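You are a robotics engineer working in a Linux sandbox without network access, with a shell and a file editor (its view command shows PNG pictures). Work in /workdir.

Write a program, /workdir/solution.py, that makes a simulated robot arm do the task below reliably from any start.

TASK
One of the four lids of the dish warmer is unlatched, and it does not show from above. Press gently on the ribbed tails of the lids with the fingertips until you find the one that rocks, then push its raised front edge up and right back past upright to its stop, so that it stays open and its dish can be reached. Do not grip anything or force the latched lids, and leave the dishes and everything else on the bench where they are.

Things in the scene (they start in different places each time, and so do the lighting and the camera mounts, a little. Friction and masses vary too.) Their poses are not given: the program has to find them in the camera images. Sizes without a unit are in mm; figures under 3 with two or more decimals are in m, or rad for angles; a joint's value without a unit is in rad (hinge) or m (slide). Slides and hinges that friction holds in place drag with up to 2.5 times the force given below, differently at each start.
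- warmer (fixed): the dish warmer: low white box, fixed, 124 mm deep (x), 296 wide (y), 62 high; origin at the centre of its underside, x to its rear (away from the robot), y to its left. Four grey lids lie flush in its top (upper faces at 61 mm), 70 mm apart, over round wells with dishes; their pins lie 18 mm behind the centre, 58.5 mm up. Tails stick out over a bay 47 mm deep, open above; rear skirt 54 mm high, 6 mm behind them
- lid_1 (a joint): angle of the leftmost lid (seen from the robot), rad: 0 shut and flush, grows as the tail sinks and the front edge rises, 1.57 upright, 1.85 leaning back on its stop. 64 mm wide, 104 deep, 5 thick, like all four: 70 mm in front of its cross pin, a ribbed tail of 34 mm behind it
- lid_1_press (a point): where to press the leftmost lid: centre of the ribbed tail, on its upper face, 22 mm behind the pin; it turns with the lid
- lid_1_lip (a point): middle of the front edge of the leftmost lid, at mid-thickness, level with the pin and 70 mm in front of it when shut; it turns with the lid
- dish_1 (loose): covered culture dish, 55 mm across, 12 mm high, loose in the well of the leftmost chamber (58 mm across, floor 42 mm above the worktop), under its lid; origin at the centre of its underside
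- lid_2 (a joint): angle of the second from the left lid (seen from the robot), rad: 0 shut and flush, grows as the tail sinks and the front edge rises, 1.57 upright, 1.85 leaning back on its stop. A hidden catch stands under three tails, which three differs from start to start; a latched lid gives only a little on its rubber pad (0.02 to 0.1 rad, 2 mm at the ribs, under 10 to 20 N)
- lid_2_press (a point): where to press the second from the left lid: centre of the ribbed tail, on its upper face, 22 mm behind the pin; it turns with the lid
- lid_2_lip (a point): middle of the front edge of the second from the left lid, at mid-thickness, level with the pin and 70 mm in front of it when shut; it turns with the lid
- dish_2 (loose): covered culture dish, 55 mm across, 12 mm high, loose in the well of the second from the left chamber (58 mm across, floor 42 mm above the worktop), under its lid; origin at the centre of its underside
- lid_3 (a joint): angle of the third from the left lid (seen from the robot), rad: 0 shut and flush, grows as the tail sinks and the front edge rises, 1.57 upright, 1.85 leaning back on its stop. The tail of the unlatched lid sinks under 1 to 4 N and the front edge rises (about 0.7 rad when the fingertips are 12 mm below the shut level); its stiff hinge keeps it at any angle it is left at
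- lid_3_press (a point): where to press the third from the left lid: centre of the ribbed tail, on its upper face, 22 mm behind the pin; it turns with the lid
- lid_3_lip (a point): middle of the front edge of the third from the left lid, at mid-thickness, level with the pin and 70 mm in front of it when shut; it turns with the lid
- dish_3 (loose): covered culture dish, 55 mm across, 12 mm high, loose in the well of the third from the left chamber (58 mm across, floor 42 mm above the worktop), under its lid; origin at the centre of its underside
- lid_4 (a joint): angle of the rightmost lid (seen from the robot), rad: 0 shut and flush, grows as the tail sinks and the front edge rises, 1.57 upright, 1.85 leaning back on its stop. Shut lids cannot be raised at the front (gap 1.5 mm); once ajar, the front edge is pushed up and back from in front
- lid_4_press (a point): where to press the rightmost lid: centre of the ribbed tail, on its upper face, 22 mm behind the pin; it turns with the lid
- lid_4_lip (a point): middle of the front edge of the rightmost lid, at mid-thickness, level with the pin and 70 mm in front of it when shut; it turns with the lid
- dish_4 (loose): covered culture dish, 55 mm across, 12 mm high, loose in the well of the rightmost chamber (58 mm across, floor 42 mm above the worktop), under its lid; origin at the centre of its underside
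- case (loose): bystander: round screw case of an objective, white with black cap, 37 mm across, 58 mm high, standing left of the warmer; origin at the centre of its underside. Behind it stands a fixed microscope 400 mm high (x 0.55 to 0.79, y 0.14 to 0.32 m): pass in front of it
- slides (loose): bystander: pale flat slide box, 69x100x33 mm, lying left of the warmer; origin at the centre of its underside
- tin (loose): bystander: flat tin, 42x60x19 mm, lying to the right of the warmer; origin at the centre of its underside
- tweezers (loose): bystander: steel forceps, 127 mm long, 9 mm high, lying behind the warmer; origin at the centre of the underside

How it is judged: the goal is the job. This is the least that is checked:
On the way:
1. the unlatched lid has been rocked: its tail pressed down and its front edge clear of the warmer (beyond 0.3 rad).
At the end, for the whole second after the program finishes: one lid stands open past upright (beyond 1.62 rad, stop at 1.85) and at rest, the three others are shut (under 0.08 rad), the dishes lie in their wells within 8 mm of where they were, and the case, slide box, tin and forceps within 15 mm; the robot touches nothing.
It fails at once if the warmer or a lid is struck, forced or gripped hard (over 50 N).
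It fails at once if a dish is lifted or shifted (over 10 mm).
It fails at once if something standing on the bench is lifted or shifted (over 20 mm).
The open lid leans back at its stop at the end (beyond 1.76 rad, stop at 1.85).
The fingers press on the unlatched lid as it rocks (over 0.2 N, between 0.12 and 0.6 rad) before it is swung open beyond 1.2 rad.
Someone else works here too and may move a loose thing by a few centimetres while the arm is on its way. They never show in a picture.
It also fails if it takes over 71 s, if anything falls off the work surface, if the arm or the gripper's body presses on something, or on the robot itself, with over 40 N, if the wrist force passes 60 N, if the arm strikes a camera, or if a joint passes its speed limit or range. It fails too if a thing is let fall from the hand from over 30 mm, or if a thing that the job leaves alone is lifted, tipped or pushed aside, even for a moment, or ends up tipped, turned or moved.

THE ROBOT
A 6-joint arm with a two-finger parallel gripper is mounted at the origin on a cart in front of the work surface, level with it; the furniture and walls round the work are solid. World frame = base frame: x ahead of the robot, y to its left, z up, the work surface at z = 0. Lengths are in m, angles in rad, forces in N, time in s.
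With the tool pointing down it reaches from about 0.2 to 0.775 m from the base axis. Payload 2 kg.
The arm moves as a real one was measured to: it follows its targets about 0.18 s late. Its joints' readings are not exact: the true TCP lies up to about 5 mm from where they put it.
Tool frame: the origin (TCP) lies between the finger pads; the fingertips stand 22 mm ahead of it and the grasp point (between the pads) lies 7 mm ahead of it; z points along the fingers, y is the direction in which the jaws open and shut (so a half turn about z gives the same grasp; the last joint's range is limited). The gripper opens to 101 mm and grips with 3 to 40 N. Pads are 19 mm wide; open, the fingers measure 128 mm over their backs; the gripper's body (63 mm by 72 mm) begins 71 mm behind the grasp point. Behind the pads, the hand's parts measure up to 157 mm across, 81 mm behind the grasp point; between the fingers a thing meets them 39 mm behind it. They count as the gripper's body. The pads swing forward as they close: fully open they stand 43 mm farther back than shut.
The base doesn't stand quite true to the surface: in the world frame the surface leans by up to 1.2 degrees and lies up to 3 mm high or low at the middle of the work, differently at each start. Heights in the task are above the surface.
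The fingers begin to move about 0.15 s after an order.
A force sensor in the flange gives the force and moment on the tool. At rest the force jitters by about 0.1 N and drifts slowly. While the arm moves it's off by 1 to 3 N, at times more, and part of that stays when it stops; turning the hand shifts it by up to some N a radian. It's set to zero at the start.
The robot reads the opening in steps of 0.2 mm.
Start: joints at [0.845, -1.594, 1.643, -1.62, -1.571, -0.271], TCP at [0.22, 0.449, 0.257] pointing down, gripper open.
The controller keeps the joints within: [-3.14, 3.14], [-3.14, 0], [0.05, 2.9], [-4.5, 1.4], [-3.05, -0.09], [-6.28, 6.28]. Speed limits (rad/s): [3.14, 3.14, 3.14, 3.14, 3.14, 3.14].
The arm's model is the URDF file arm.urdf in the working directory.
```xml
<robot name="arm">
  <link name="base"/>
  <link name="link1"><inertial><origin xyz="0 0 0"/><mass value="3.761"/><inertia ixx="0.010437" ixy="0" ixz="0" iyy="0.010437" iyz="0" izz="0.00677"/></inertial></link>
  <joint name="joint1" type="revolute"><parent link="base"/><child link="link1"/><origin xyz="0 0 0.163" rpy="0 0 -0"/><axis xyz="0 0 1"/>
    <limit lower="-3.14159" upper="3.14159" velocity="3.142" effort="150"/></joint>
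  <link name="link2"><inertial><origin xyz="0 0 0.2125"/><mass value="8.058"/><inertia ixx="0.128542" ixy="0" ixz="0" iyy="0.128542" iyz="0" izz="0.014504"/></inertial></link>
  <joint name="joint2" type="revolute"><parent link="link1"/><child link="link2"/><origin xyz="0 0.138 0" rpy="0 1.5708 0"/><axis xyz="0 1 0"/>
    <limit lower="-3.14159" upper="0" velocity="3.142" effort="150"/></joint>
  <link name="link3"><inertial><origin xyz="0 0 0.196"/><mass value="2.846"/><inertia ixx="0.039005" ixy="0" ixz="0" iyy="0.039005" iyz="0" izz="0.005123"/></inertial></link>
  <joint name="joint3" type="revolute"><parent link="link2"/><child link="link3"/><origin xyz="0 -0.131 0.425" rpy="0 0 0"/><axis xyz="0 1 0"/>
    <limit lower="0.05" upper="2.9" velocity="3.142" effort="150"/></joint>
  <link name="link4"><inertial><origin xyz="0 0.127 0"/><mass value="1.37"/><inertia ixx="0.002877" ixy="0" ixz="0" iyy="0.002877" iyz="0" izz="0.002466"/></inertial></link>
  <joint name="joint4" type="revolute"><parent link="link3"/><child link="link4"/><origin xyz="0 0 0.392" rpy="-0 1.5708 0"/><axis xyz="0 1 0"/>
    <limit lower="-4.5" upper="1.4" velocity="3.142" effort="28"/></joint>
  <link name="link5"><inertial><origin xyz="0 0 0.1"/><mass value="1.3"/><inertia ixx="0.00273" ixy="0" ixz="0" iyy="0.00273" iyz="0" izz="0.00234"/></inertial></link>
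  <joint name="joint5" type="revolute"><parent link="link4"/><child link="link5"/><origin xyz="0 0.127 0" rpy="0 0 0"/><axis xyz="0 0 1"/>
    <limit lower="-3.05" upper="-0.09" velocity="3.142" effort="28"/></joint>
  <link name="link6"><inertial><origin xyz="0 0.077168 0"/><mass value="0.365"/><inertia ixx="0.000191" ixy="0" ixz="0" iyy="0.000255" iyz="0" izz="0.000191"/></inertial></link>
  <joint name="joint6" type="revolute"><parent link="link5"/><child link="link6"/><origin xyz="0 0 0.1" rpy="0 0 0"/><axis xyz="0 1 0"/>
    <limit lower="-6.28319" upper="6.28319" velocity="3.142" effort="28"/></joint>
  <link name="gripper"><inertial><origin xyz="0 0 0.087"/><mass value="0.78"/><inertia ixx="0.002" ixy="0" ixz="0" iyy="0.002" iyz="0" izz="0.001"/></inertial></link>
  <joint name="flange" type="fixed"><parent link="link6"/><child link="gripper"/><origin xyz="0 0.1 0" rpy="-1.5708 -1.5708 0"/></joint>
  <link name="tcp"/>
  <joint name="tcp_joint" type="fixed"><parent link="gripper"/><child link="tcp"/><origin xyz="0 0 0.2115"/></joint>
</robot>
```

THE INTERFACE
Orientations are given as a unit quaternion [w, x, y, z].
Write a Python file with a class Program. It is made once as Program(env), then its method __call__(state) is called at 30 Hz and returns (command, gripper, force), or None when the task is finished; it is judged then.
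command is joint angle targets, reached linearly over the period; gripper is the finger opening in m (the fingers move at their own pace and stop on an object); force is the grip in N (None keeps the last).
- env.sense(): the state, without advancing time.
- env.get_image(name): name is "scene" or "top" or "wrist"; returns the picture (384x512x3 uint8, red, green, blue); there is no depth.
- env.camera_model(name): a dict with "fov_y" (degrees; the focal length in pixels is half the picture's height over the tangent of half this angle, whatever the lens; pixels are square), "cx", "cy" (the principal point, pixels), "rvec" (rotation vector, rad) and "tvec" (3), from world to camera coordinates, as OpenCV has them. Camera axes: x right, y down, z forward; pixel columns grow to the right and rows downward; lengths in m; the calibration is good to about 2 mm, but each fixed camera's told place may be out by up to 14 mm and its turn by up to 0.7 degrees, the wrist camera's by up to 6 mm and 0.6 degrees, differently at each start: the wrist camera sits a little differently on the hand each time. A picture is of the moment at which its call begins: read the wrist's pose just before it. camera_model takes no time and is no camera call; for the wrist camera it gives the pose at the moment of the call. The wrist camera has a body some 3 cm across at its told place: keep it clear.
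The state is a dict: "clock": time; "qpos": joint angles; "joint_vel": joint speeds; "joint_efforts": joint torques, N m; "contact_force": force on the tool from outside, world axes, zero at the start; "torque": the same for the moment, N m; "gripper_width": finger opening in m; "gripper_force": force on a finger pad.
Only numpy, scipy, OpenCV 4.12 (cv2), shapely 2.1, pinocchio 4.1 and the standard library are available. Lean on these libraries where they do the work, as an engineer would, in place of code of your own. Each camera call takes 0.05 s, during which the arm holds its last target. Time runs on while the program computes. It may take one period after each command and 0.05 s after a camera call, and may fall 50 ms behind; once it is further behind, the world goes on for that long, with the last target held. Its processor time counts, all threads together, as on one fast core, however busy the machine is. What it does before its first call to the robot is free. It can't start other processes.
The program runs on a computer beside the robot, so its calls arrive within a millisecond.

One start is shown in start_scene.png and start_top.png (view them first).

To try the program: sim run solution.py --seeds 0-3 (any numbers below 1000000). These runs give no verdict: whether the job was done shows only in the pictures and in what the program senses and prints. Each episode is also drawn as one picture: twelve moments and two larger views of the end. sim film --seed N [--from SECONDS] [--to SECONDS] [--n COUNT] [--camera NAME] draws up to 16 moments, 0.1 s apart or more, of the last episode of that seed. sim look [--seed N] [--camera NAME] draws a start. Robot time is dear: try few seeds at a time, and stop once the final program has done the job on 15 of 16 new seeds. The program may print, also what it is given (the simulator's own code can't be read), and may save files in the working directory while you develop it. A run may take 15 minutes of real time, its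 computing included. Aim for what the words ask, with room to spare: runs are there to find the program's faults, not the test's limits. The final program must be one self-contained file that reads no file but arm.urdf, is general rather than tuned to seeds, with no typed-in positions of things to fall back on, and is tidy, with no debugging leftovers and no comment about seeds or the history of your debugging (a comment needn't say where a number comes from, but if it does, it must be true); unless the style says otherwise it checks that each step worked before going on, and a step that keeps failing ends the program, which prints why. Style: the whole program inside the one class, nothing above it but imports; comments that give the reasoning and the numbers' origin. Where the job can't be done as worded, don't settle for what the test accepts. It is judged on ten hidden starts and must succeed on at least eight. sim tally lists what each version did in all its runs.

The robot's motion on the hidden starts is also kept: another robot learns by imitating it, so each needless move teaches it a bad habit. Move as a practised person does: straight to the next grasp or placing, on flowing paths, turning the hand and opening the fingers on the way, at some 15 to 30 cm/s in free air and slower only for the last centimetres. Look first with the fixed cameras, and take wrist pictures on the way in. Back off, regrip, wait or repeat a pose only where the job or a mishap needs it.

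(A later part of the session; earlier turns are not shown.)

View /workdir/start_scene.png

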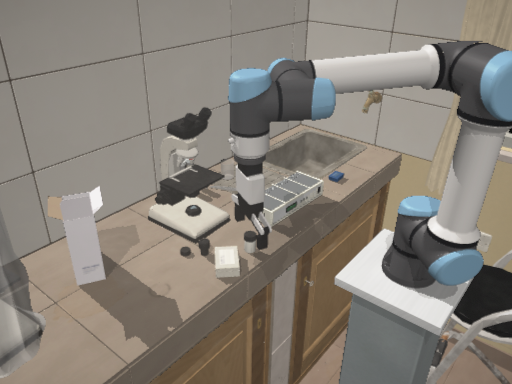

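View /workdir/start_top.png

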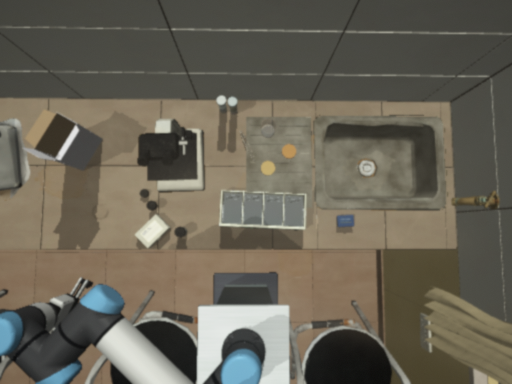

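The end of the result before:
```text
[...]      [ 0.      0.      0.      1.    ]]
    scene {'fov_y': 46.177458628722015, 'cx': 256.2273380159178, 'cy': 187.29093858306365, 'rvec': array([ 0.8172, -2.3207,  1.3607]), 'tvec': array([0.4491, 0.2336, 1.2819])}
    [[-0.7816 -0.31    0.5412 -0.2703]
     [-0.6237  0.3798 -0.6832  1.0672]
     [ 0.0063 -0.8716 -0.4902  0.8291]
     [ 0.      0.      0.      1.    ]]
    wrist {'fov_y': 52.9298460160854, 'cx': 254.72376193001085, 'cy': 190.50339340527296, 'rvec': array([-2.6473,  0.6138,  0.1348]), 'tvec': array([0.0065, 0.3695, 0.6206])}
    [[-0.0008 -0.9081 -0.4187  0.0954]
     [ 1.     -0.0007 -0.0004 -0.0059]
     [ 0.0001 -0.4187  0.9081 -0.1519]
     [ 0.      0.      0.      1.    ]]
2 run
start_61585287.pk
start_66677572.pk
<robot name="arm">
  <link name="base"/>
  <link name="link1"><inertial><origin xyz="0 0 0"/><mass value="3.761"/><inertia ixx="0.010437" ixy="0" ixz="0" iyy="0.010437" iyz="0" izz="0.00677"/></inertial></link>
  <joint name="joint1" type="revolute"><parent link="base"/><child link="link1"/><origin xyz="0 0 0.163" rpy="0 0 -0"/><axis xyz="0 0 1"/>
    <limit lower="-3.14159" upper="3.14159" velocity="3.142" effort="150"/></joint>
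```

```bash
cd /workdir; python3 -c "
import cv2,numpy as np
ims=[cv2.resize(cv2.imread(f'pics/look_{i}.png')[165:255,205:345],None,fx=4,fy=4,interpolation=cv2.INTER_CUBIC) for i in range(1,7)]
cv2.imwrite('m.png',np.vstack([np.hstack(ims[:3]),np.hstack(ims[3:6])]))
"
```

View /workdir/m.png

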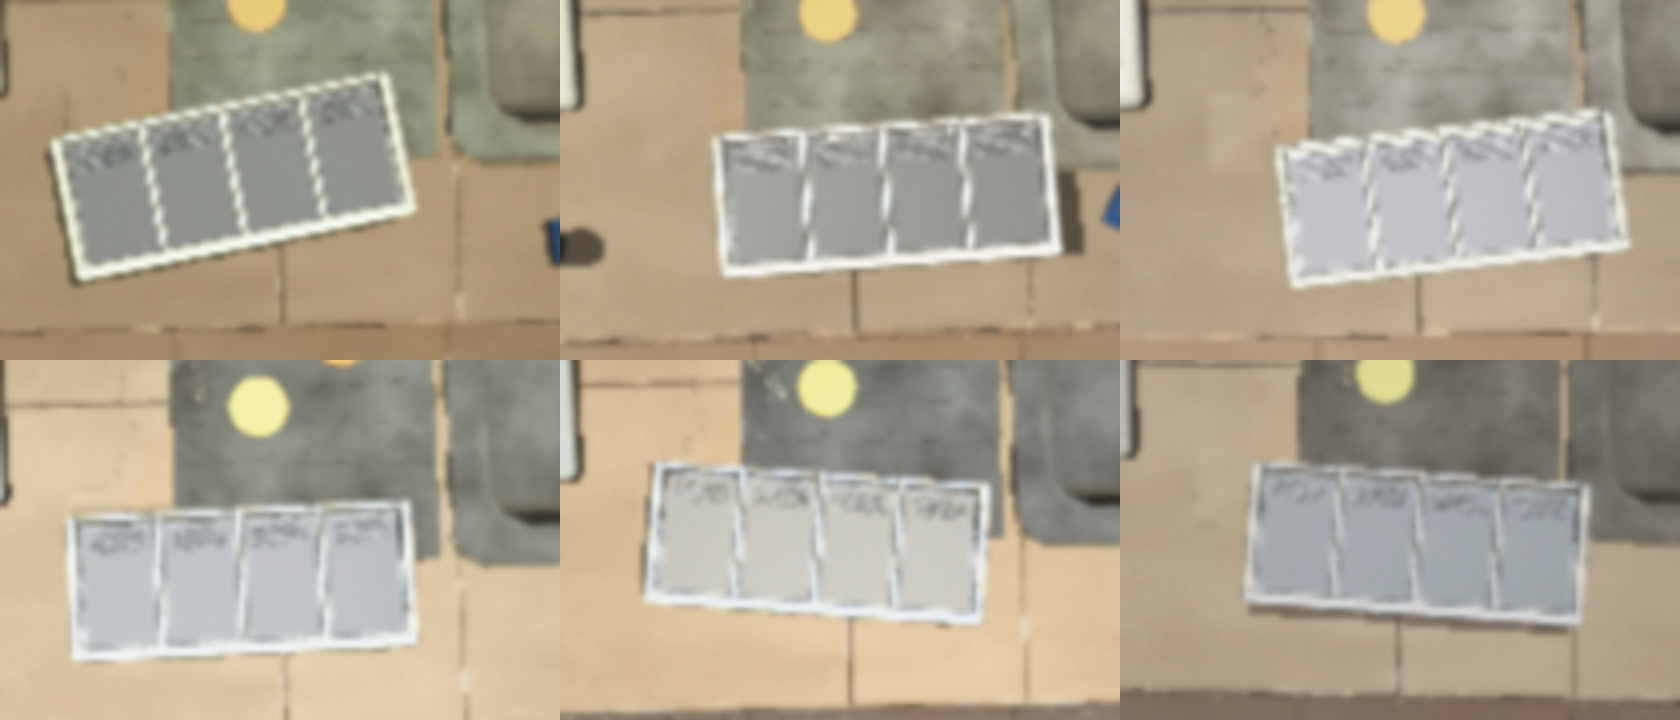

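```bash
cd /workdir; cat > p1.py <<'E'
import numpy as np, cv2, pickle, pinocchio as pin, time
def rz(a): return np.array([[np.cos(a),-np.sin(a),0],[np.sin(a),np.cos(a),0],[0,0,1]])
def proj(c,P):
    R=cv2.Rodrigues(np.array(c['rvec']))[0];p=P@R.T+c['tvec'];f=192/np.tan(np.radians(c['fov_y'])/2)
    return p[...,:2]/p[...,2:]*f+[c['cx'],c['cy']]
def find(c,im):
    r=.003
    X,Y=np.meshgrid(np.arange(.2,.8,r),np.arange(-.45,.45,r),indexing='ij')
    uv=proj(c,np.dstack([X,Y,X*0+.061])).astype('f')
    g=cv2.remap(im.min(2).astype('f'),uv,None,cv2.INTER_LINEAR)
    g=cv2.morphologyEx(g,cv2.MORPH_TOPHAT,np.ones((7,7)));g=np.sqrt(g)
    res=[]
    U,V=np.meshgrid(np.arange(-40,41)*r,np.arange(-58,59)*r,indexing='ij')
    for a in np.radians(np.arange(-24,25,2)):
        x=U*np.cos(a)+V*np.sin(a);y=-U*np.sin(a)+V*np.cos(a)
        dy=np.min([abs(abs(y)-k) for k in (0,.07,.143)],0);dx=abs(abs(x)-.058)
        t=np.maximum(np.exp(-(dy/.005)**2)*(abs(x)<.062),np.exp(-(dx/.005)**2)*(abs(y)<.148))
        m=cv2.matchTemplate(g,t.astype('f'),cv2.TM_CCOEFF_NORMED);_,v,_,(j,i)=cv2.minMaxLoc(m)
        res.append((v,X[i+40,0],Y[0,j+58],a))
    return max(res)
class Program:
    def __init__(s, env):
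        s.env=env;s.m=pin.buildModelFromUrdf('arm.urdf');s.d=s.m.createData();s.f=s.m.getFrameId('tcp');s.g=s.run();s.log=[];s.w=.101
    def fk(s,q):
        pin.framesForwardKinematics(s.m,s.d,np.array(q));return s.d.oMf[s.f].homogeneous.copy()
    def ik(s,p):
        R=rz(p[3])@np.diag([1,-1,-1.]);q=s.q.copy()
        for i in range(5):
            T=s.fk(q);e=np.r_[p[:3]-T[:3,3],pin.log3(R@T[:3,:3].T)]
            q+=np.linalg.solve(pin.computeFrameJacobian(s.m,s.d,q,s.f,pin.LOCAL_WORLD_ALIGNED),e)
        s.q=q;return q,s.w,10
    def mv(s,p,T,hold=.5):
        p=np.array(p);p0=s.p
        for t in np.linspace(0,1,int(T*30)):
            yield s.ik(p0+(p-p0)*t*t*(3-2*t))
        s.p=p
        for i in range(int(hold*30)): yield s.ik(p)
    def snap(s,n):
        st=s.env.sense();c=s.env.camera_model(n);im=s.env.get_image(n);s.log.append((n,c,im,s.fk(st['qpos']),st));return c,im
    def run(s):
        s.q=np.array(s.st['qpos']);T=s.fk(s.q);s.p=np.r_[T[:3,3],np.arctan2(T[1,0],T[0,0])]
        s.snap('wrist')
        v,x,y,a=find(*s.snap('top'));print(v,x,y,a,s.env.sense()['clock'])
        W=lambda *p:np.r_[rz(a)@p+[x,y,0],a]
        s.w=0
        yield from s.mv(W(-.05,.09,.23),2.5);s.snap('wrist')
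        yield from s.mv(W(-.01,.04,.19),1);s.snap('wrist')
        yield from s.mv(W(.02,.035,.15),1);s.snap('wrist')
        yield from s.mv(W(.04,.035,.11),1);s.snap('wrist');s.snap('scene')
        pickle.dump(s.log,open(f'd/v_{x:.3f}_{y:.3f}.pk','wb'))
    def __call__(s, st):
        s.st=st;return next(s.g,None)
E
python3 -c "
from p1 import *
import glob
for f in glob.glob('d/start*'):
    c,im=pickle.load(open(f,'rb'))['top'];t=time.time();print(find(c,im),time.time()-t)
for i in range(1,7): print(find(c,cv2.imread(f'pics/look_{i}.png')))
"
```

```text
(0.8555322885513306, np.float64(0.49400000000000027), np.float64(-0.11999999999999972), np.float64(-0.20943951023931956)) 0.03920173645019531
(0.8722291588783264, np.float64(0.47300000000000025), np.float64(-0.04199999999999965), np.float64(0.17453292519943295)) 0.03609585762023926
(0.8722291588783264, np.float64(0.47300000000000025), np.float64(-0.04199999999999965), np.float64(0.17453292519943295))
(0.7485889792442322, np.float64(0.45500000000000024), np.float64(-0.11999999999999972), np.float64(0.03490658503988659))
(0.5878764390945435, np.float64(0.45200000000000023), np.float64(-0.12599999999999972), np.float64(0.10471975511965978))
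(0.6793886423110962, np.float64(0.4340000000000002), np.float64(-0.047999999999999654), np.float64(0.03490658503988659))
(0.5820831060409546, np.float64(0.46700000000000025), np.float64(-0.06299999999999967), np.float64(-0.10471975511965978))
(0.6204232573509216, np.float64(0.46700000000000025), np.float64(-0.0959999999999997), np.float64(-0.10471975511965978))
```

```bash
cd /workdir; sim run p1.py --seeds 3-5; python3 -c "
import glob,pickle,cv2,numpy as np
rows=[np.hstack([e[2] for e in pickle.load(open(f,'rb'))[2:6]]) for f in sorted(glob.glob('d/v_*'))]
cv2.imwrite('m.png',np.vstack(rows)[...,::-1])"
```

View /workdir/m.png

```text
seed 3: ran (9.15 s)
  peaks (forces smoothed over 0.04 s; joint_speed as a share of its limit): {'wrist_N': 0.52, 'joint_speed': 0.29}
  printed:
    0.6387003660202026 0.46700000000000025 -0.14099999999999974 0.10471975511965978 0.1
seed 4: ran (9.15 s)
  peaks (forces smoothed over 0.04 s; joint_speed as a share of its limit): {'wrist_N': 0.46, 'joint_speed': 0.23}
  printed:
    0.6917061805725098 0.47300000000000025 -0.05699999999999966 0.0 0.1
seed 5: ran (9.15 s)
  peaks (forces smoothed over 0.04 s; joint_speed as a share of its limit): {'wrist_N': 0.47, 'joint_speed': 0.23}
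  printed:
    0.6457885503768921 0.49100000000000027 -0.07199999999999968 -0.10471975511965978 0.1
seed 3 drawn, picture: /workdir/pics/film_5_3.png
seed 4 drawn, picture: /workdir/pics/film_5_4.png
seed 5 drawn, picture: /workdir/pics/film_5_5.png
3 run
```

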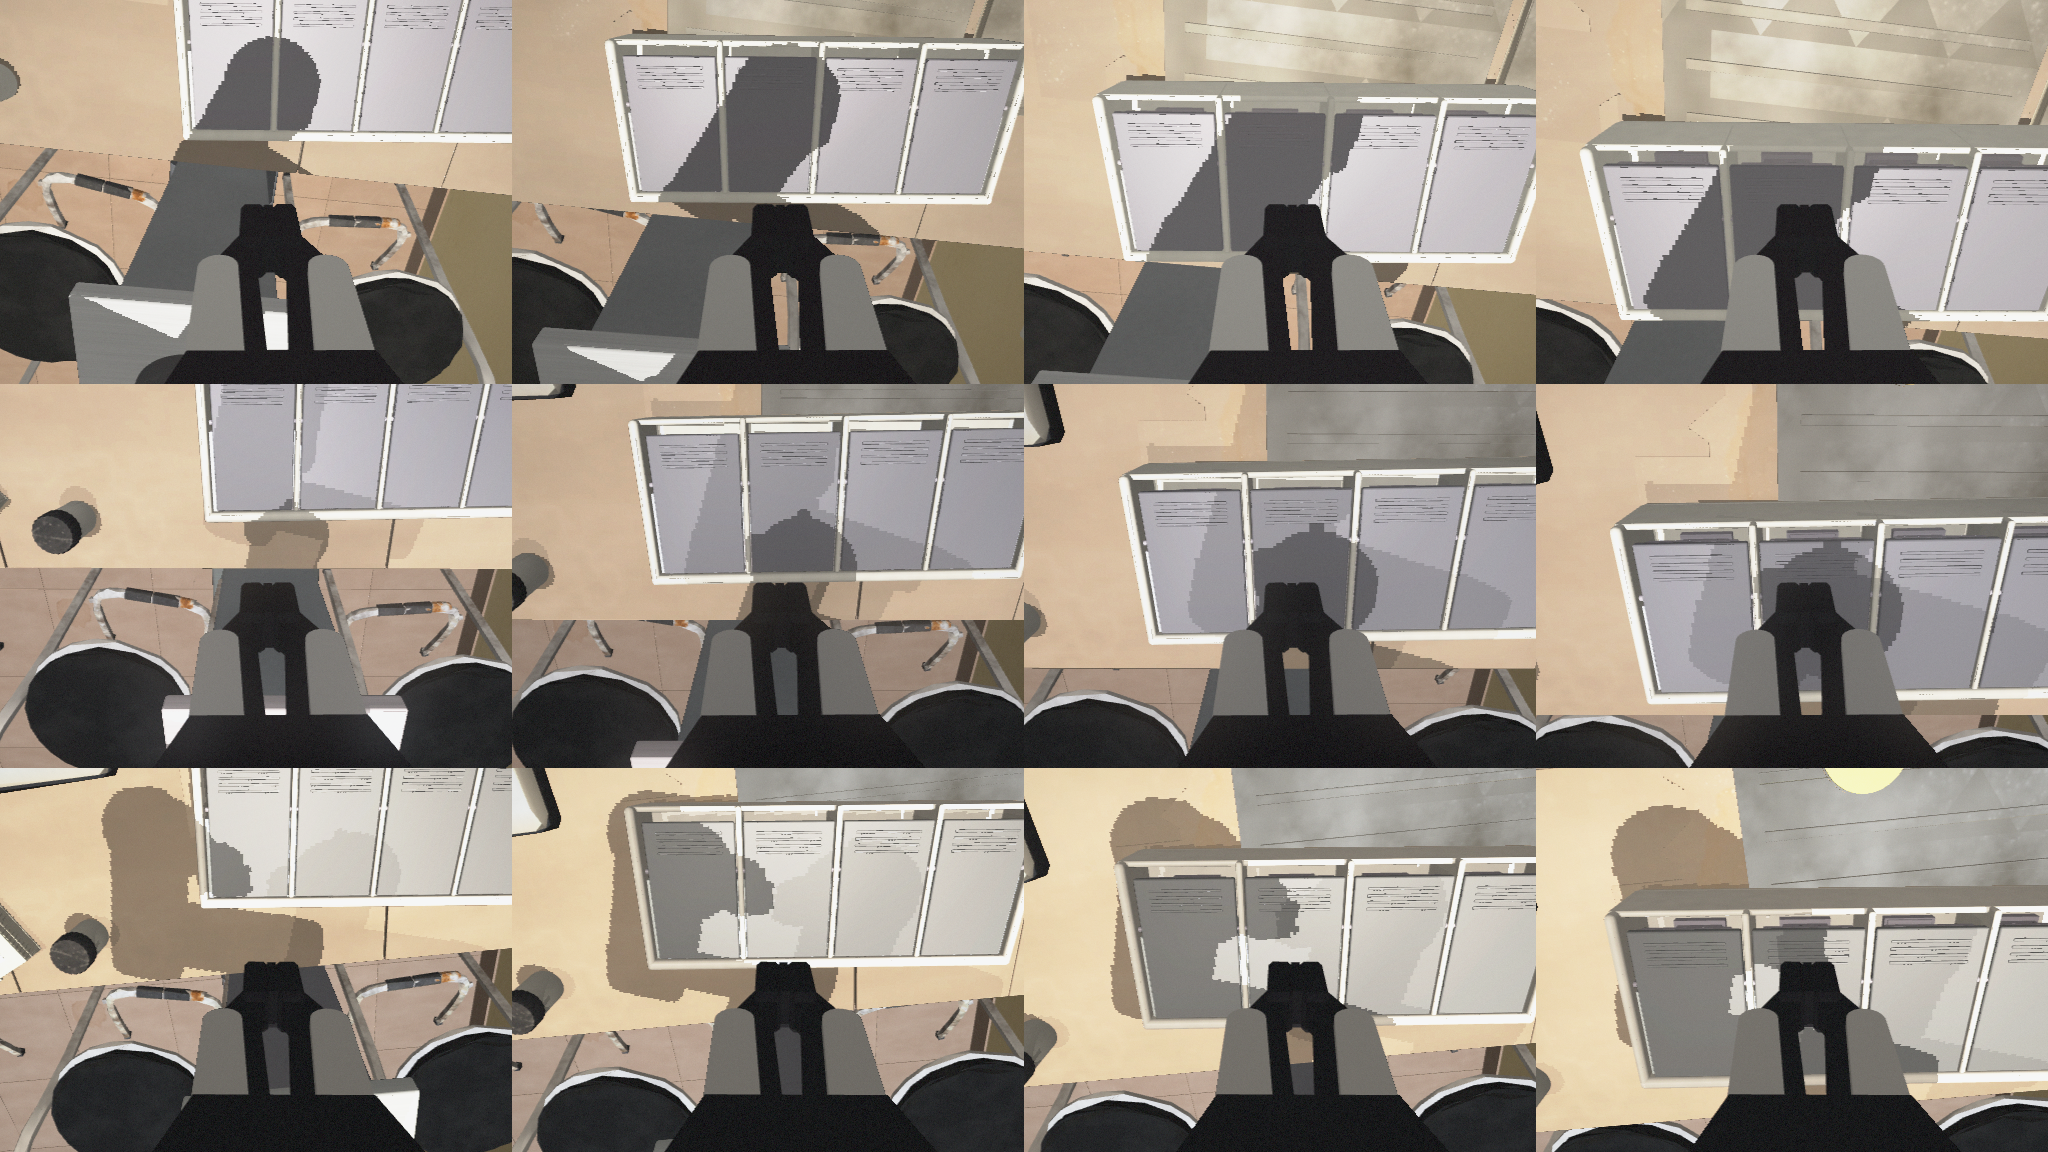

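```bash
cd /workdir; cat > a.py <<'E'
from p1 import *
import glob
rows=[]
for f in sorted(glob.glob('d/v_*')):
    L=pickle.load(open(f,'rb'));v,x,y,a=find(*L[1][1:3]);row=[]
    for e in L[3:5]:
        X,Y=np.meshgrid(np.arange(.09,-.09,-.0004),np.arange(.18,-.18,-.0004),indexing='ij')
        P=np.dstack([X,Y,X*0+.061])@rz(a).T+[x,y,0]
        row.append(cv2.remap(e[2],proj(e[1],P).astype('f'),None,cv2.INTER_CUBIC))
    rows.append(np.hstack(row))
    e=L[3];print(proj(e[1],(e[3]@[.0095,0,.022,1])[:3]),e[4])
cv2.imwrite('m.png',np.vstack(rows)[...,::-1])
E
python3 a.py
```

View /workdir/m.png

View /workdir/pics/film_5_4.png

```text
[266.72119999 200.86819846] {'clock': 4.65, 'qpos': array([-0.514848, -1.660848,  1.878816, -1.788696, -1.5708  , -0.61956 ]), 'joint_vel': array([ 0.00054494,  0.00045755, -0.0003452 , -0.00080446, -0.00105905,
       -0.00159548]), 'joint_efforts': array([-7.56085636e-03, -1.85570576e+01, -2.19453115e+01, -2.36660887e+00,
       -3.82243335e-02,  7.03379727e-03]), 'contact_force': array([-0.32016104, -2.08449518,  0.03596866]), 'torque': array([-0.03849256, -0.01296246, -0.01209106]), 'gripper_force': 0.0, 'gripper_width': -0.0}
[266.76475792 200.87613814] {'clock': 4.65, 'qpos': array([-0.330072, -1.663296,  1.880964, -1.788468, -1.570836, -0.33006 ]), 'joint_vel': array([ 0.00084699,  0.00102366,  0.00049666, -0.00048815, -0.0005881 ,
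       -0.00158796]), 'joint_efforts': array([-2.16373267e-02, -1.75170027e+01, -2.20983461e+01, -2.39156056e+00,
       -4.56754509e-04,  1.33367933e-03]), 'contact_force': array([0.07798763, 6.19184499, 0.22157696]), 'torque': array([ 0.16519209, -0.00638743, -0.05913359]), 'gripper_force': 0.0, 'gripper_width': -0.0}
[266.72195126 200.910195  ] {'clock': 4.65, 'qpos': array([-0.343308, -1.6062  ,  1.827816, -1.7925  , -1.570788, -0.238572]), 'joint_vel': array([-0.00063045, -0.0003844 ,  0.00036562, -0.00051235,  0.00061734,
        0.00018791]), 'joint_efforts': array([-3.98314152e-01, -2.01873545e+01, -2.20566410e+01, -2.39269262e+00,
       -4.10320344e-02, -1.32689848e-02]), 'contact_force': array([ 4.93306352, -1.4369513 ,  0.60448924]), 'torque': array([-0.06559131, -0.29483023, -0.14734363]), 'gripper_force': 0.0, 'gripper_width': -0.0}
```

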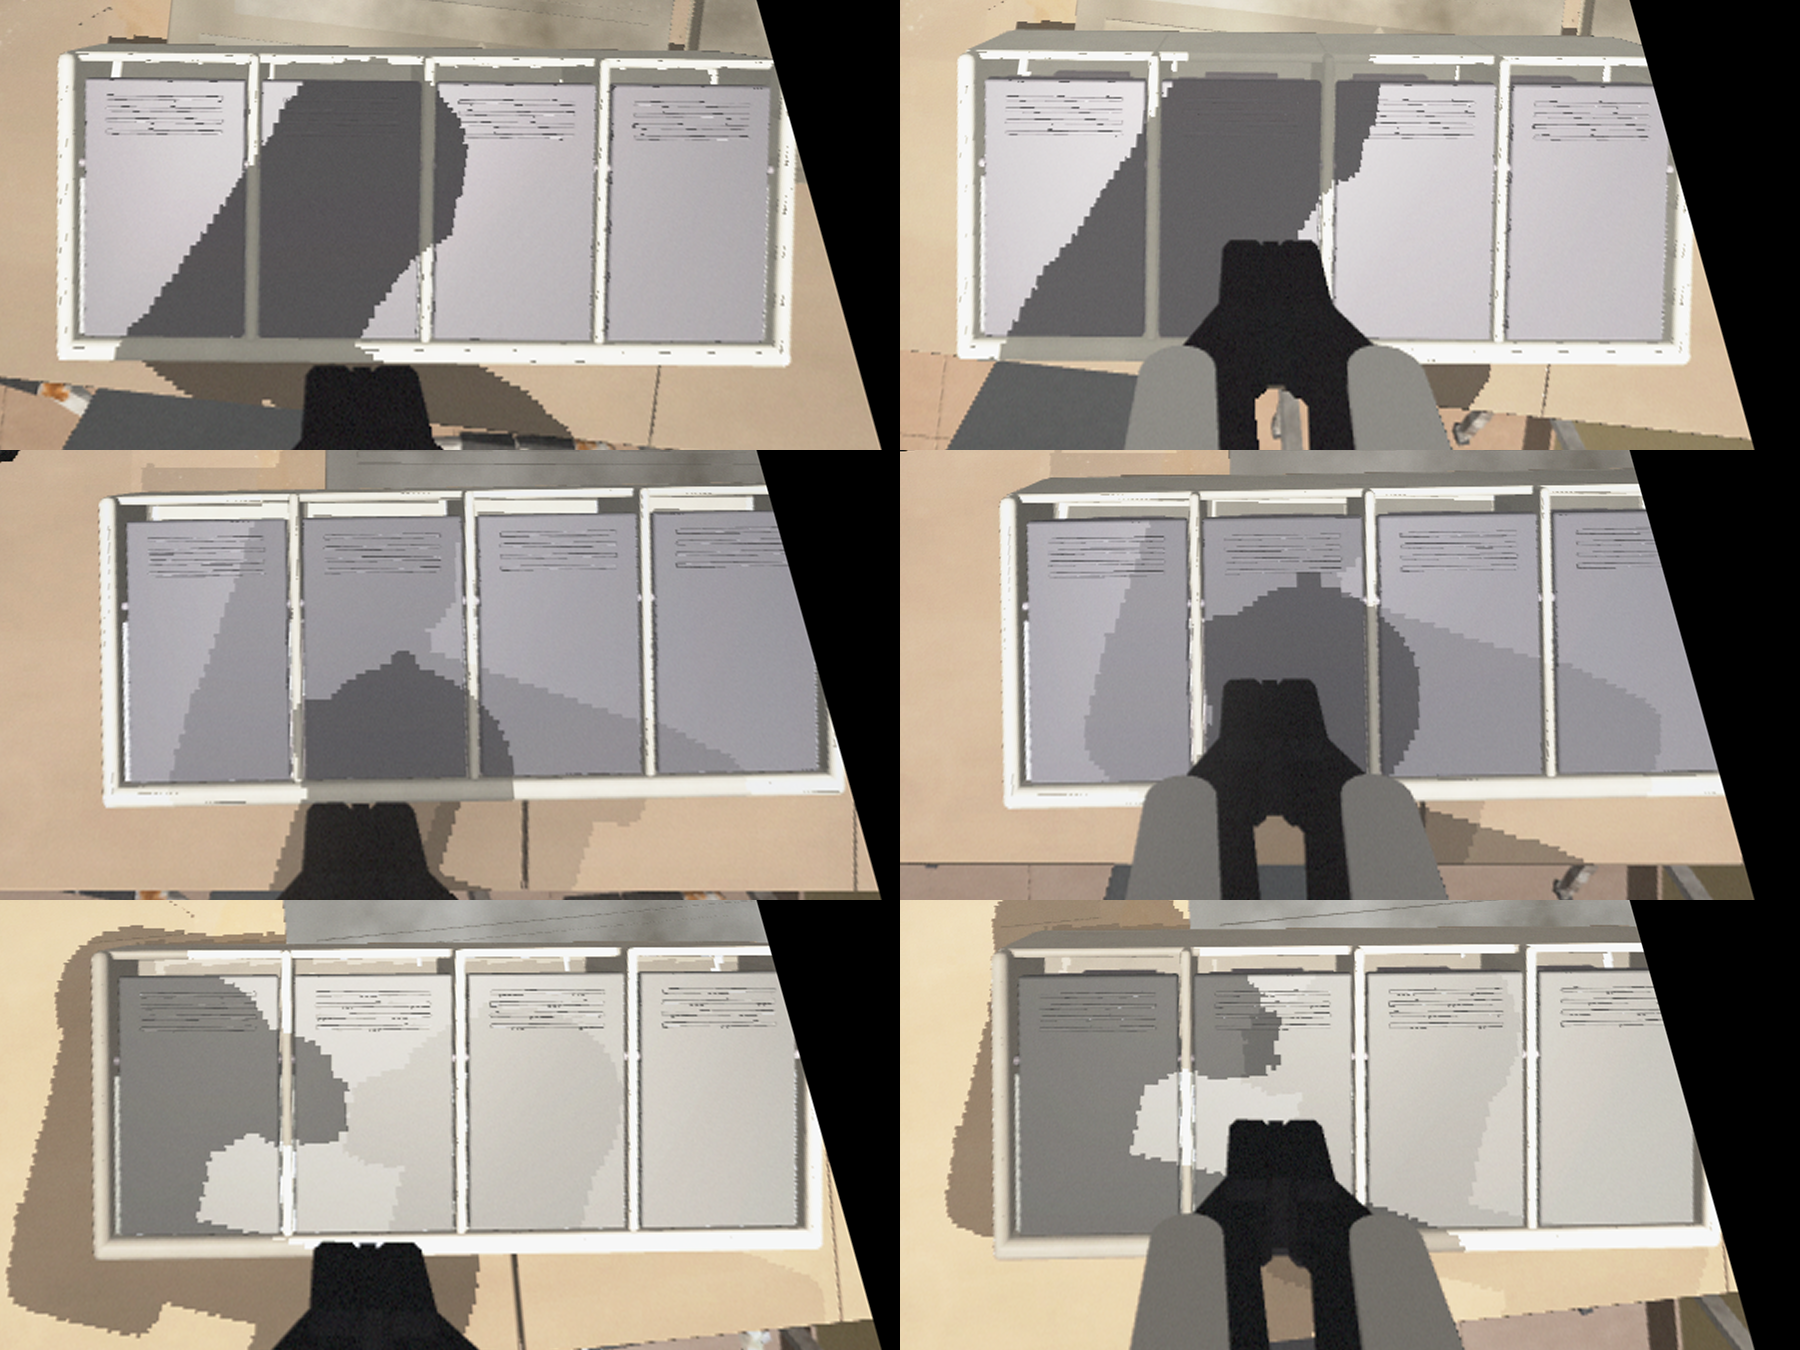

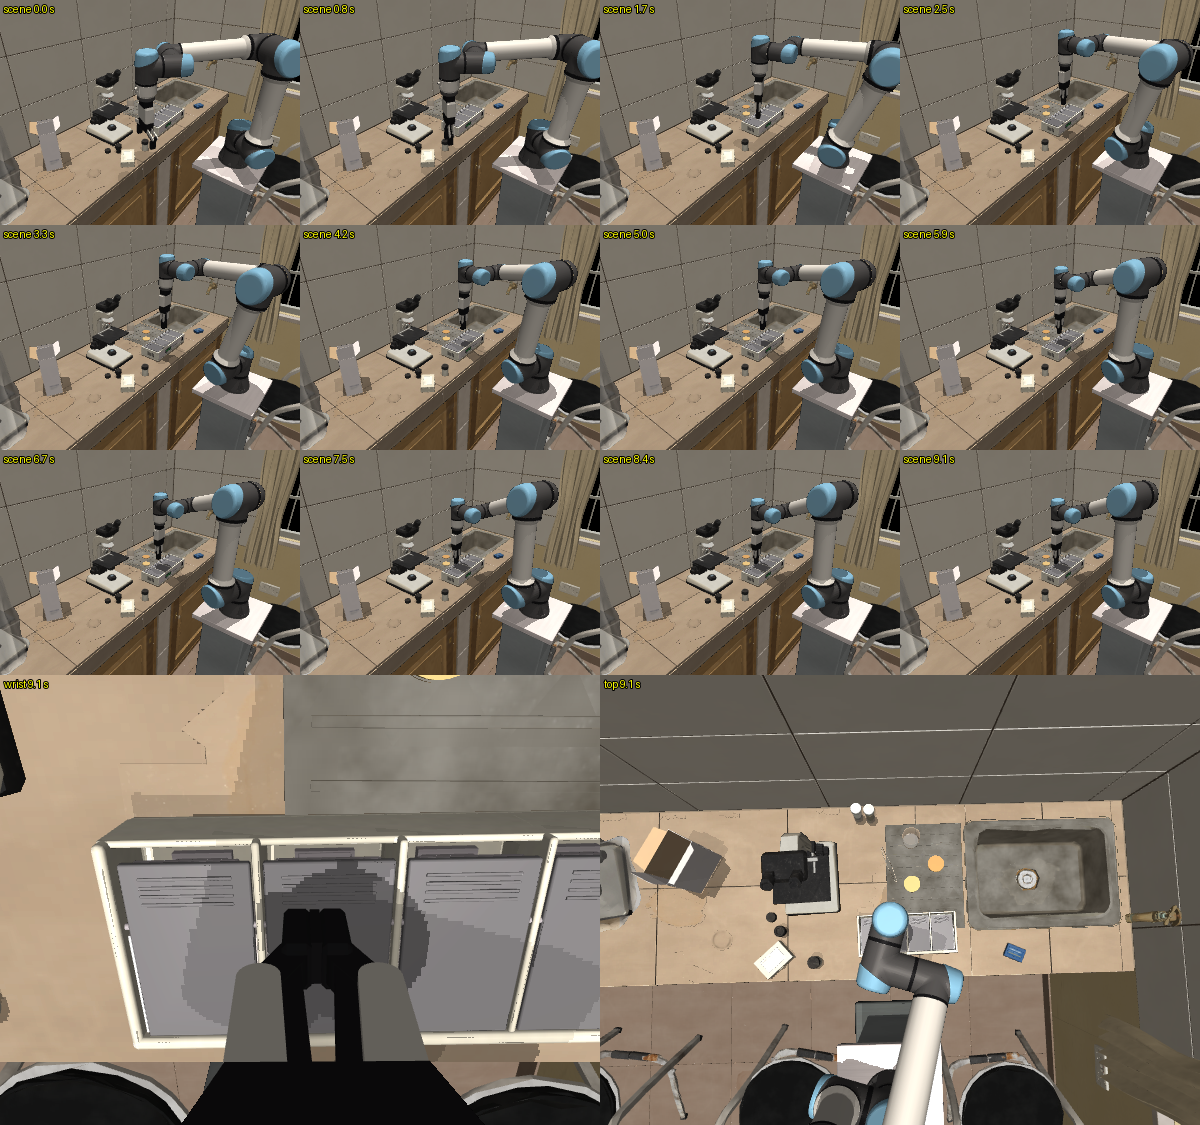

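```bash
cd /workdir; cat > solution.py <<'E'
import cv2
import numpy as np
import pinocchio as pin
from scipy.interpolate import BSpline
from scipy.optimize import least_squares
from scipy.spatial.transform import Rotation


class Program:
    DT = 1 / 30
    LID_Y = (0.105, 0.035, -0.035, -0.105)
    LID_Z = 0.061
    PIN_X, PIN_Z = 0.018, 0.0585
    PRESS_X = PIN_X + 0.022
    LIP, HALF_THICK, STOP = 0.070, 0.0025, 1.85
    TIP, HALF_PAD = 0.022, 0.0095
    ACCEL = 0.7
    TOUCH_SPEED = 0.008

    class Failed(Exception):
        pass

    def __init__(self, env):
        cv2.setNumThreads(1)
        self.env = env
        self.model = pin.buildModelFromUrdf("arm.urdf")
        self.data = self.model.createData()
        self.tcp = self.model.getFrameId("tcp")
        self.edges, self.normals = self.lid_outlines()
        self.views = []
        self.job = self.work()

    def __call__(self, state):
        self.state = state
        try:
            return next(self.job, None)
        except self.Failed as why:
            print("Giving up:", why)
            return None

    # ---- arm
    def hand_pose(self, q):
        pin.framesForwardKinematics(self.model, self.data, np.asarray(q))
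        pose = self.data.oMf[self.tcp]
        return pose.translation + self.TIP * pose.rotation[:, 2], pose.rotation.copy()

    @staticmethod
    def to_world(pose, points):
        return points @ pin.exp3(pose[3:]).T + pose[:3]

    def tip(self):
        return (self.hand_pose(self.state["qpos"])[0] - self.frame[:3]) @ pin.exp3(self.frame[3:])

    def force(self):
        return self.state["contact_force"] @ pin.exp3(self.frame[3:])

    def command(self, point, turn=0.0):
        self.easing += 0.3 * (self.warmer - self.easing)
        self.frame += 0.3 * (self.easing - self.frame)
        self.target = np.array(point, float)
        goal = self.to_world(self.frame, self.target)
        attitude = pin.rpy.rpyToMatrix(np.pi, 0.0, self.frame[5] + turn)
        for _ in range(4):
            tip, rotation = self.hand_pose(self.q)
            jacobian = pin.computeFrameJacobian(self.model, self.data, self.q, self.tcp, pin.LOCAL_WORLD_ALIGNED)
            self.q = self.q + np.linalg.solve(jacobian, np.r_[goal - tip, pin.log3(attitude @ rotation.T)])
        return self.q, 0.0, 10.0

    @staticmethod
    def curve(*corners):
        degree = min(3, len(corners) - 1)
        knots = np.r_[[0] * degree, np.linspace(0, 1, len(corners) - degree + 1), [1] * degree]
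        return BSpline(knots, np.array(corners), degree)(np.linspace(0, 1, 200))

    def timed(self, path, speed, end_speed=0.0):
        steps = np.diff(path, axis=0)
        ds = np.linalg.norm(steps, axis=1) + 1e-9
        bend = np.linalg.norm(np.diff(steps / ds[:, None], axis=0), axis=1) / ds[1:]
        v = np.minimum(speed, np.r_[0.0, np.sqrt(2 * self.ACCEL / (bend + 1e-6)), end_speed])
        for i in range(len(ds)):
            v[i + 1] = min(v[i + 1], np.sqrt(v[i] ** 2 + 2 * self.ACCEL * ds[i]))
        for i in reversed(range(len(ds))):
            v[i] = min(v[i], np.sqrt(v[i + 1] ** 2 + 2 * self.ACCEL * ds[i]))
        t = np.r_[0, np.cumsum(2 * ds / (v[1:] + v[:-1]))]
        ticks = np.linspace(0, t[-1], int(t[-1] / self.DT) + 2)[1:]
        return np.column_stack([np.interp(ticks, t, column) for column in path.T])

    # ---- vision
    def picture(self, name):
        model = self.env.camera_model(name)
        image = self.env.get_image(name)
        rotation = cv2.Rodrigues(np.asarray(model["rvec"], float))[0]
        return image, {"R": rotation, "place": -rotation.T @ model["tvec"],
                       "focal": image.shape[0] / 2 / np.tan(np.radians(model["fov_y"]) / 2),
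                       "centre": np.array([model["cx"], model["cy"]])}

    @staticmethod
    def project(camera, points):
        p = (points - camera["place"]) @ camera["R"].T
        return p[..., :2] / p[..., 2:] * camera["focal"] + camera["centre"]

    def sample(self, image, camera, points, outside=np.nan):
        pixels = self.project(camera, points).astype(np.float32)
        return cv2.remap(image, pixels, None, cv2.INTER_LINEAR, borderValue=outside)

    def grid(self, xs, ys):
        return np.stack(np.broadcast_arrays(xs[:, None], ys, self.LID_Z), axis=-1)

    def find_warmer(self):
        image, camera = self.picture("top")
        cell = 0.003
        plane = self.grid(np.arange(0.2, 0.8, cell), np.arange(-0.45, 0.45, cell))
        plan = self.sample(image.min(axis=2).astype(np.float32), camera, plane, 0)
        lines = np.sqrt(cv2.morphologyEx(plan, cv2.MORPH_TOPHAT, np.ones((7, 7))))
        patch = self.grid(np.arange(-40, 41) * cell, np.arange(-58, 59) * cell)
        matches = []
        for yaw in np.radians(np.arange(-26, 27, 2)):
            x, y, _ = np.abs(patch @ pin.rpy.rpyToMatrix(0.0, 0.0, yaw)).transpose(2, 0, 1)
            across = np.min([abs(y - wall) for wall in (0, 0.070, 0.143)], axis=0)
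            walls = np.maximum(np.exp(-(across / 0.005) ** 2) * (x < 0.062),
                               np.exp(-((x - 0.058) / 0.005) ** 2) * (y < 0.148))
            scores = cv2.matchTemplate(lines, walls.astype(np.float32), cv2.TM_CCOEFF_NORMED)
            _, score, _, (j, i) = cv2.minMaxLoc(scores)
            matches.append((score, *plane[i + 40, j + 58, :2], yaw))
        score, x, y, yaw = max(matches)
        self.dbg = score
        return np.array([x, y, 0, 0, 0, yaw]) if score > 0.4 else None

    def lid_outlines(self):
        rows = []
        for middle in self.LID_Y:
            for y in middle + np.linspace(-0.026, 0.026, 10):
                rows += [(-0.052, y, 0.060, -1, 0, 0), (0.052, y, 0.057, 1, 0, 0)]
        for divider in (0.070, 0.0, -0.070):
            for x in np.linspace(-0.046, 0.046, 14):
                rows += [(x, divider - side * 0.0025, 0.060, 0, side, 0) for side in (-1, 1)]
        return np.hsplit(np.array(rows), 2)

    def align_on_fingertips(self, grey, camera, tip, rotation):
        edge = tip + self.HALF_PAD * rotation[:, 0]
        expected = self.project(camera, edge)
        u, v = np.round(expected).astype(int)
        window = grey[v - 30:v + 40, u - 60:u + 61]
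        black = np.median(window[55:, 50:71])
        _, labels = cv2.connectedComponents((window < 1.35 * black + 10).astype(np.uint8))
        fingers = labels == np.median(labels[55:, 50:71])
        top = np.argmax(fingers.sum(axis=1) > 25)
        columns = np.flatnonzero(fingers[min(top + 5, 69)])
        if top == 0 or not 42 < len(columns) < 64:
            return False
        seen = np.array([u - 60 + columns.mean(), v - 30 + top - 0.5])
        depth = (edge - camera["place"]) @ camera["R"][2]
        self.dbg = (seen - expected, len(columns), black)
        camera["place"] = camera["place"] - (seen - expected) * depth / camera["focal"] @ camera["R"][:2]
        return True

    def search_lids(self, shade, camera):
        cell, reach = 0.0015, 30
        plane = self.grid(np.arange(-45 - reach, 46 + reach) * cell, np.arange(-105 - reach, 106 + reach) * cell)
        plan = self.sample(shade, camera, self.to_world(self.warmer, plane))
        slopes = np.nan_to_num(np.tanh(np.dstack(np.gradient(plan)) / 0.06))
        slopes = cv2.GaussianBlur(slopes, (0, 0), 0.7)
        matches = []
        for yaw in np.radians(np.arange(-4, 4.1, 1)):
            turn = pin.rpy.rpyToMatrix(0.0, 0.0, yaw)
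            i, j = np.round((self.edges @ turn.T)[:, :2] / cell + (45, 105)).astype(int).T
            scores = sum(slopes[a:a + 2 * reach + 1, b:b + 2 * reach + 1, abs(int(n[1]))] * int(n[0] + n[1])
                         for a, b, n in zip(i, j, self.normals))
            _, score, _, (j, i) = cv2.minMaxLoc(scores)
            matches.append((score, (i - reach) * cell, (j - reach) * cell, yaw))
        _, x, y, yaw = max(matches)
        return np.r_[self.to_world(self.warmer, np.array([x, y, 0])), self.warmer[3:] + (0, 0, yaw)]

    def trace_edges(self, shade, camera, pose, reach):
        offsets = np.arange(-reach, reach + 1e-6, 0.00025)
        probes = self.to_world(pose, self.edges[:, None] + offsets[:, None] * self.normals[:, None])
        rise = np.gradient(self.sample(shade, camera, probes), axis=1)
        best = np.argmax(rise, axis=1)
        in_view = np.isfinite(rise).all(axis=1)
        found = np.flatnonzero(in_view & (rise.max(axis=1) > 0.008) & (best > 0) & (best < len(offsets) - 1))
        rays = probes[found, best[found]] - camera["place"]
        return (found, camera["place"], rays), in_view.sum()

    def edge_errors(self, pose, view):
        found, place, rays = view
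        rotation = pin.exp3(pose[3:])
        place, rays, edges = (place - pose[:3]) @ rotation, rays @ rotation, self.edges[found]
        hits = place + rays * ((edges[:, 2] - place[2]) / rays[:, 2])[:, None]
        return np.sum((hits - edges) * self.normals[found], axis=1)

    def refine_warmer(self):
        tip, rotation = self.hand_pose(self.env.sense()["qpos"])
        image, camera = self.picture("wrist")
        grey = cv2.GaussianBlur(cv2.cvtColor(image, cv2.COLOR_RGB2GRAY).astype(np.float32), (0, 0), 0.7)
        if not self.align_on_fingertips(grey, camera, tip, rotation):
            return False
        shade = np.log(grey + 10)
        u, v = self.project(camera, tip + self.HALF_PAD * rotation[:, 0])
        hand = np.array([(-32, -4), (32, -4), (170, 200), (-170, 200)]) + (u, v)
        cv2.fillConvexPoly(shade, hand.astype(np.int32), np.nan)
        pose = self.warmer if self.views else self.search_lids(shade, camera)
        for reach in (0.004, 0.002):
            view, in_view = self.trace_edges(shade, camera, pose, reach)

            def residuals(p):
                errors = [self.edge_errors(p, each) / 0.0005 for each in self.views + [view]]
                return np.concatenate(errors + [p[2:5] / 0.005])

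            pose = least_squares(residuals, pose, loss="soft_l1", x_scale=0.01, max_nfev=12).x
        fitting = self.normals[view[0][abs(self.edge_errors(pose, view)) < 0.001]]
        self.dbg = (self.dbg, in_view, len(fitting), np.abs(fitting).sum(axis=0))
        if len(fitting) < 0.6 * in_view or np.abs(fitting).sum(axis=0)[:2].min() < 20:
            return False
        self.views.append(view)
        self.warmer = pose
        return True

    def work(self):
        yield
E
cat > b.py <<'E'
from solution import *
import glob,pickle,time
np.set_printoptions(precision=4,suppress=True,linewidth=200)
class Env:
    def camera_model(s,n): return s.e[1]
    def get_image(s,n): return s.e[2]
    def sense(s): return s.e[4]
for f in sorted(glob.glob('d/v_*')):
    L=pickle.load(open(f,'rb'));E=Env();P=Program(E);E.e=L[1];w=P.find_warmer();print(w)
    for e in L[2:6]:
        E.e=e;P.warmer=w;P.views=[];t=time.time();print(P.refine_warmer(),P.warmer,P.dbg,round(time.time()-t,3))
E
python3 b.py
```

```text
[ 0.467  -0.141   0.      0.      0.      0.1047]
True [ 0.4725 -0.13    0.0001  0.0068 -0.0011  0.0853] ((array([0.7487, 3.6394]), 54, np.float32(30.191149)), np.int64(124), 115, array([40., 75.,  0.])) 0.02
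True [ 0.4731 -0.1306  0.0001 -0.0033  0.0006  0.0923] ((array([1.2788, 3.6318]), 55, np.float32(26.857107)), np.int64(164), 150, array([77., 73.,  0.])) 0.015
True [ 0.4732 -0.1305 -0.0004 -0.0008  0.001   0.0927] ((array([1.2695, 3.6477]), 55, np.float32(31.23239)), np.int64(137), 113, array([47., 66.,  0.])) 0.017
True [ 0.4734 -0.1306 -0.0008  0.0009 -0.0092  0.0941] ((array([1.2541, 3.5859]), 55, np.float32(30.541876)), np.int64(106), 95, array([46., 49.,  0.])) 0.015
[ 0.473 -0.057  0.     0.     0.     0.   ]
True [ 0.4823 -0.0646  0.0021 -0.0019  0.0011  0.017 ] ((array([ 0.7973, -2.3687]), 52, np.float32(34.759945)), np.int64(114), 108, array([35., 73.,  0.])) 0.016
True [ 0.4828 -0.0644  0.0047  0.0051  0.0226  0.016 ] ((array([ 0.7352, -2.3761]), 52, np.float32(34.818367)), np.int64(162), 136, array([70., 66.,  0.])) 0.017
True [ 0.4897 -0.0644  0.0031  0.0053 -0.0002  0.0197] ((array([ 1.2789, -2.3624]), 53, np.float32(34.229855)), np.int64(136), 105, array([34., 71.,  0.])) 0.016
False [ 0.473 -0.057  0.     0.     0.     0.   ] ((array([ 0.769, -2.376]), 52, np.float32(33.02532)), np.int64(107), 71, array([17., 54.,  0.])) 0.014
[ 0.491  -0.072   0.      0.      0.     -0.1047]
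True [ 0.4938 -0.0746 -0.0013  0.0061 -0.0032 -0.0956] ((array([ 4.3128, -7.3992]), 53, np.float32(28.9017)), np.int64(122), 120, array([38., 82.,  0.])) 0.015
True [ 0.4958 -0.0733  0.0016  0.025   0.0123 -0.0999] ((array([ 4.278 , -6.4102]), 53, np.float32(29.324438)), np.int64(154), 142, array([66., 76.,  0.])) 0.016
True [ 0.496  -0.0731  0.0011  0.0271  0.0213 -0.1027] ((array([ 4.3   , -6.4072]), 53, np.float32(30.886068)), np.int64(129), 119, array([58., 61.,  0.])) 0.016
True [ 0.497  -0.0738  0.0003  0.0104  0.005  -0.1043] ((array([ 4.2522, -7.3778]), 53, np.float32(30.834705)), np.int64(101), 86, array([36., 50.,  0.])) 0.017
```

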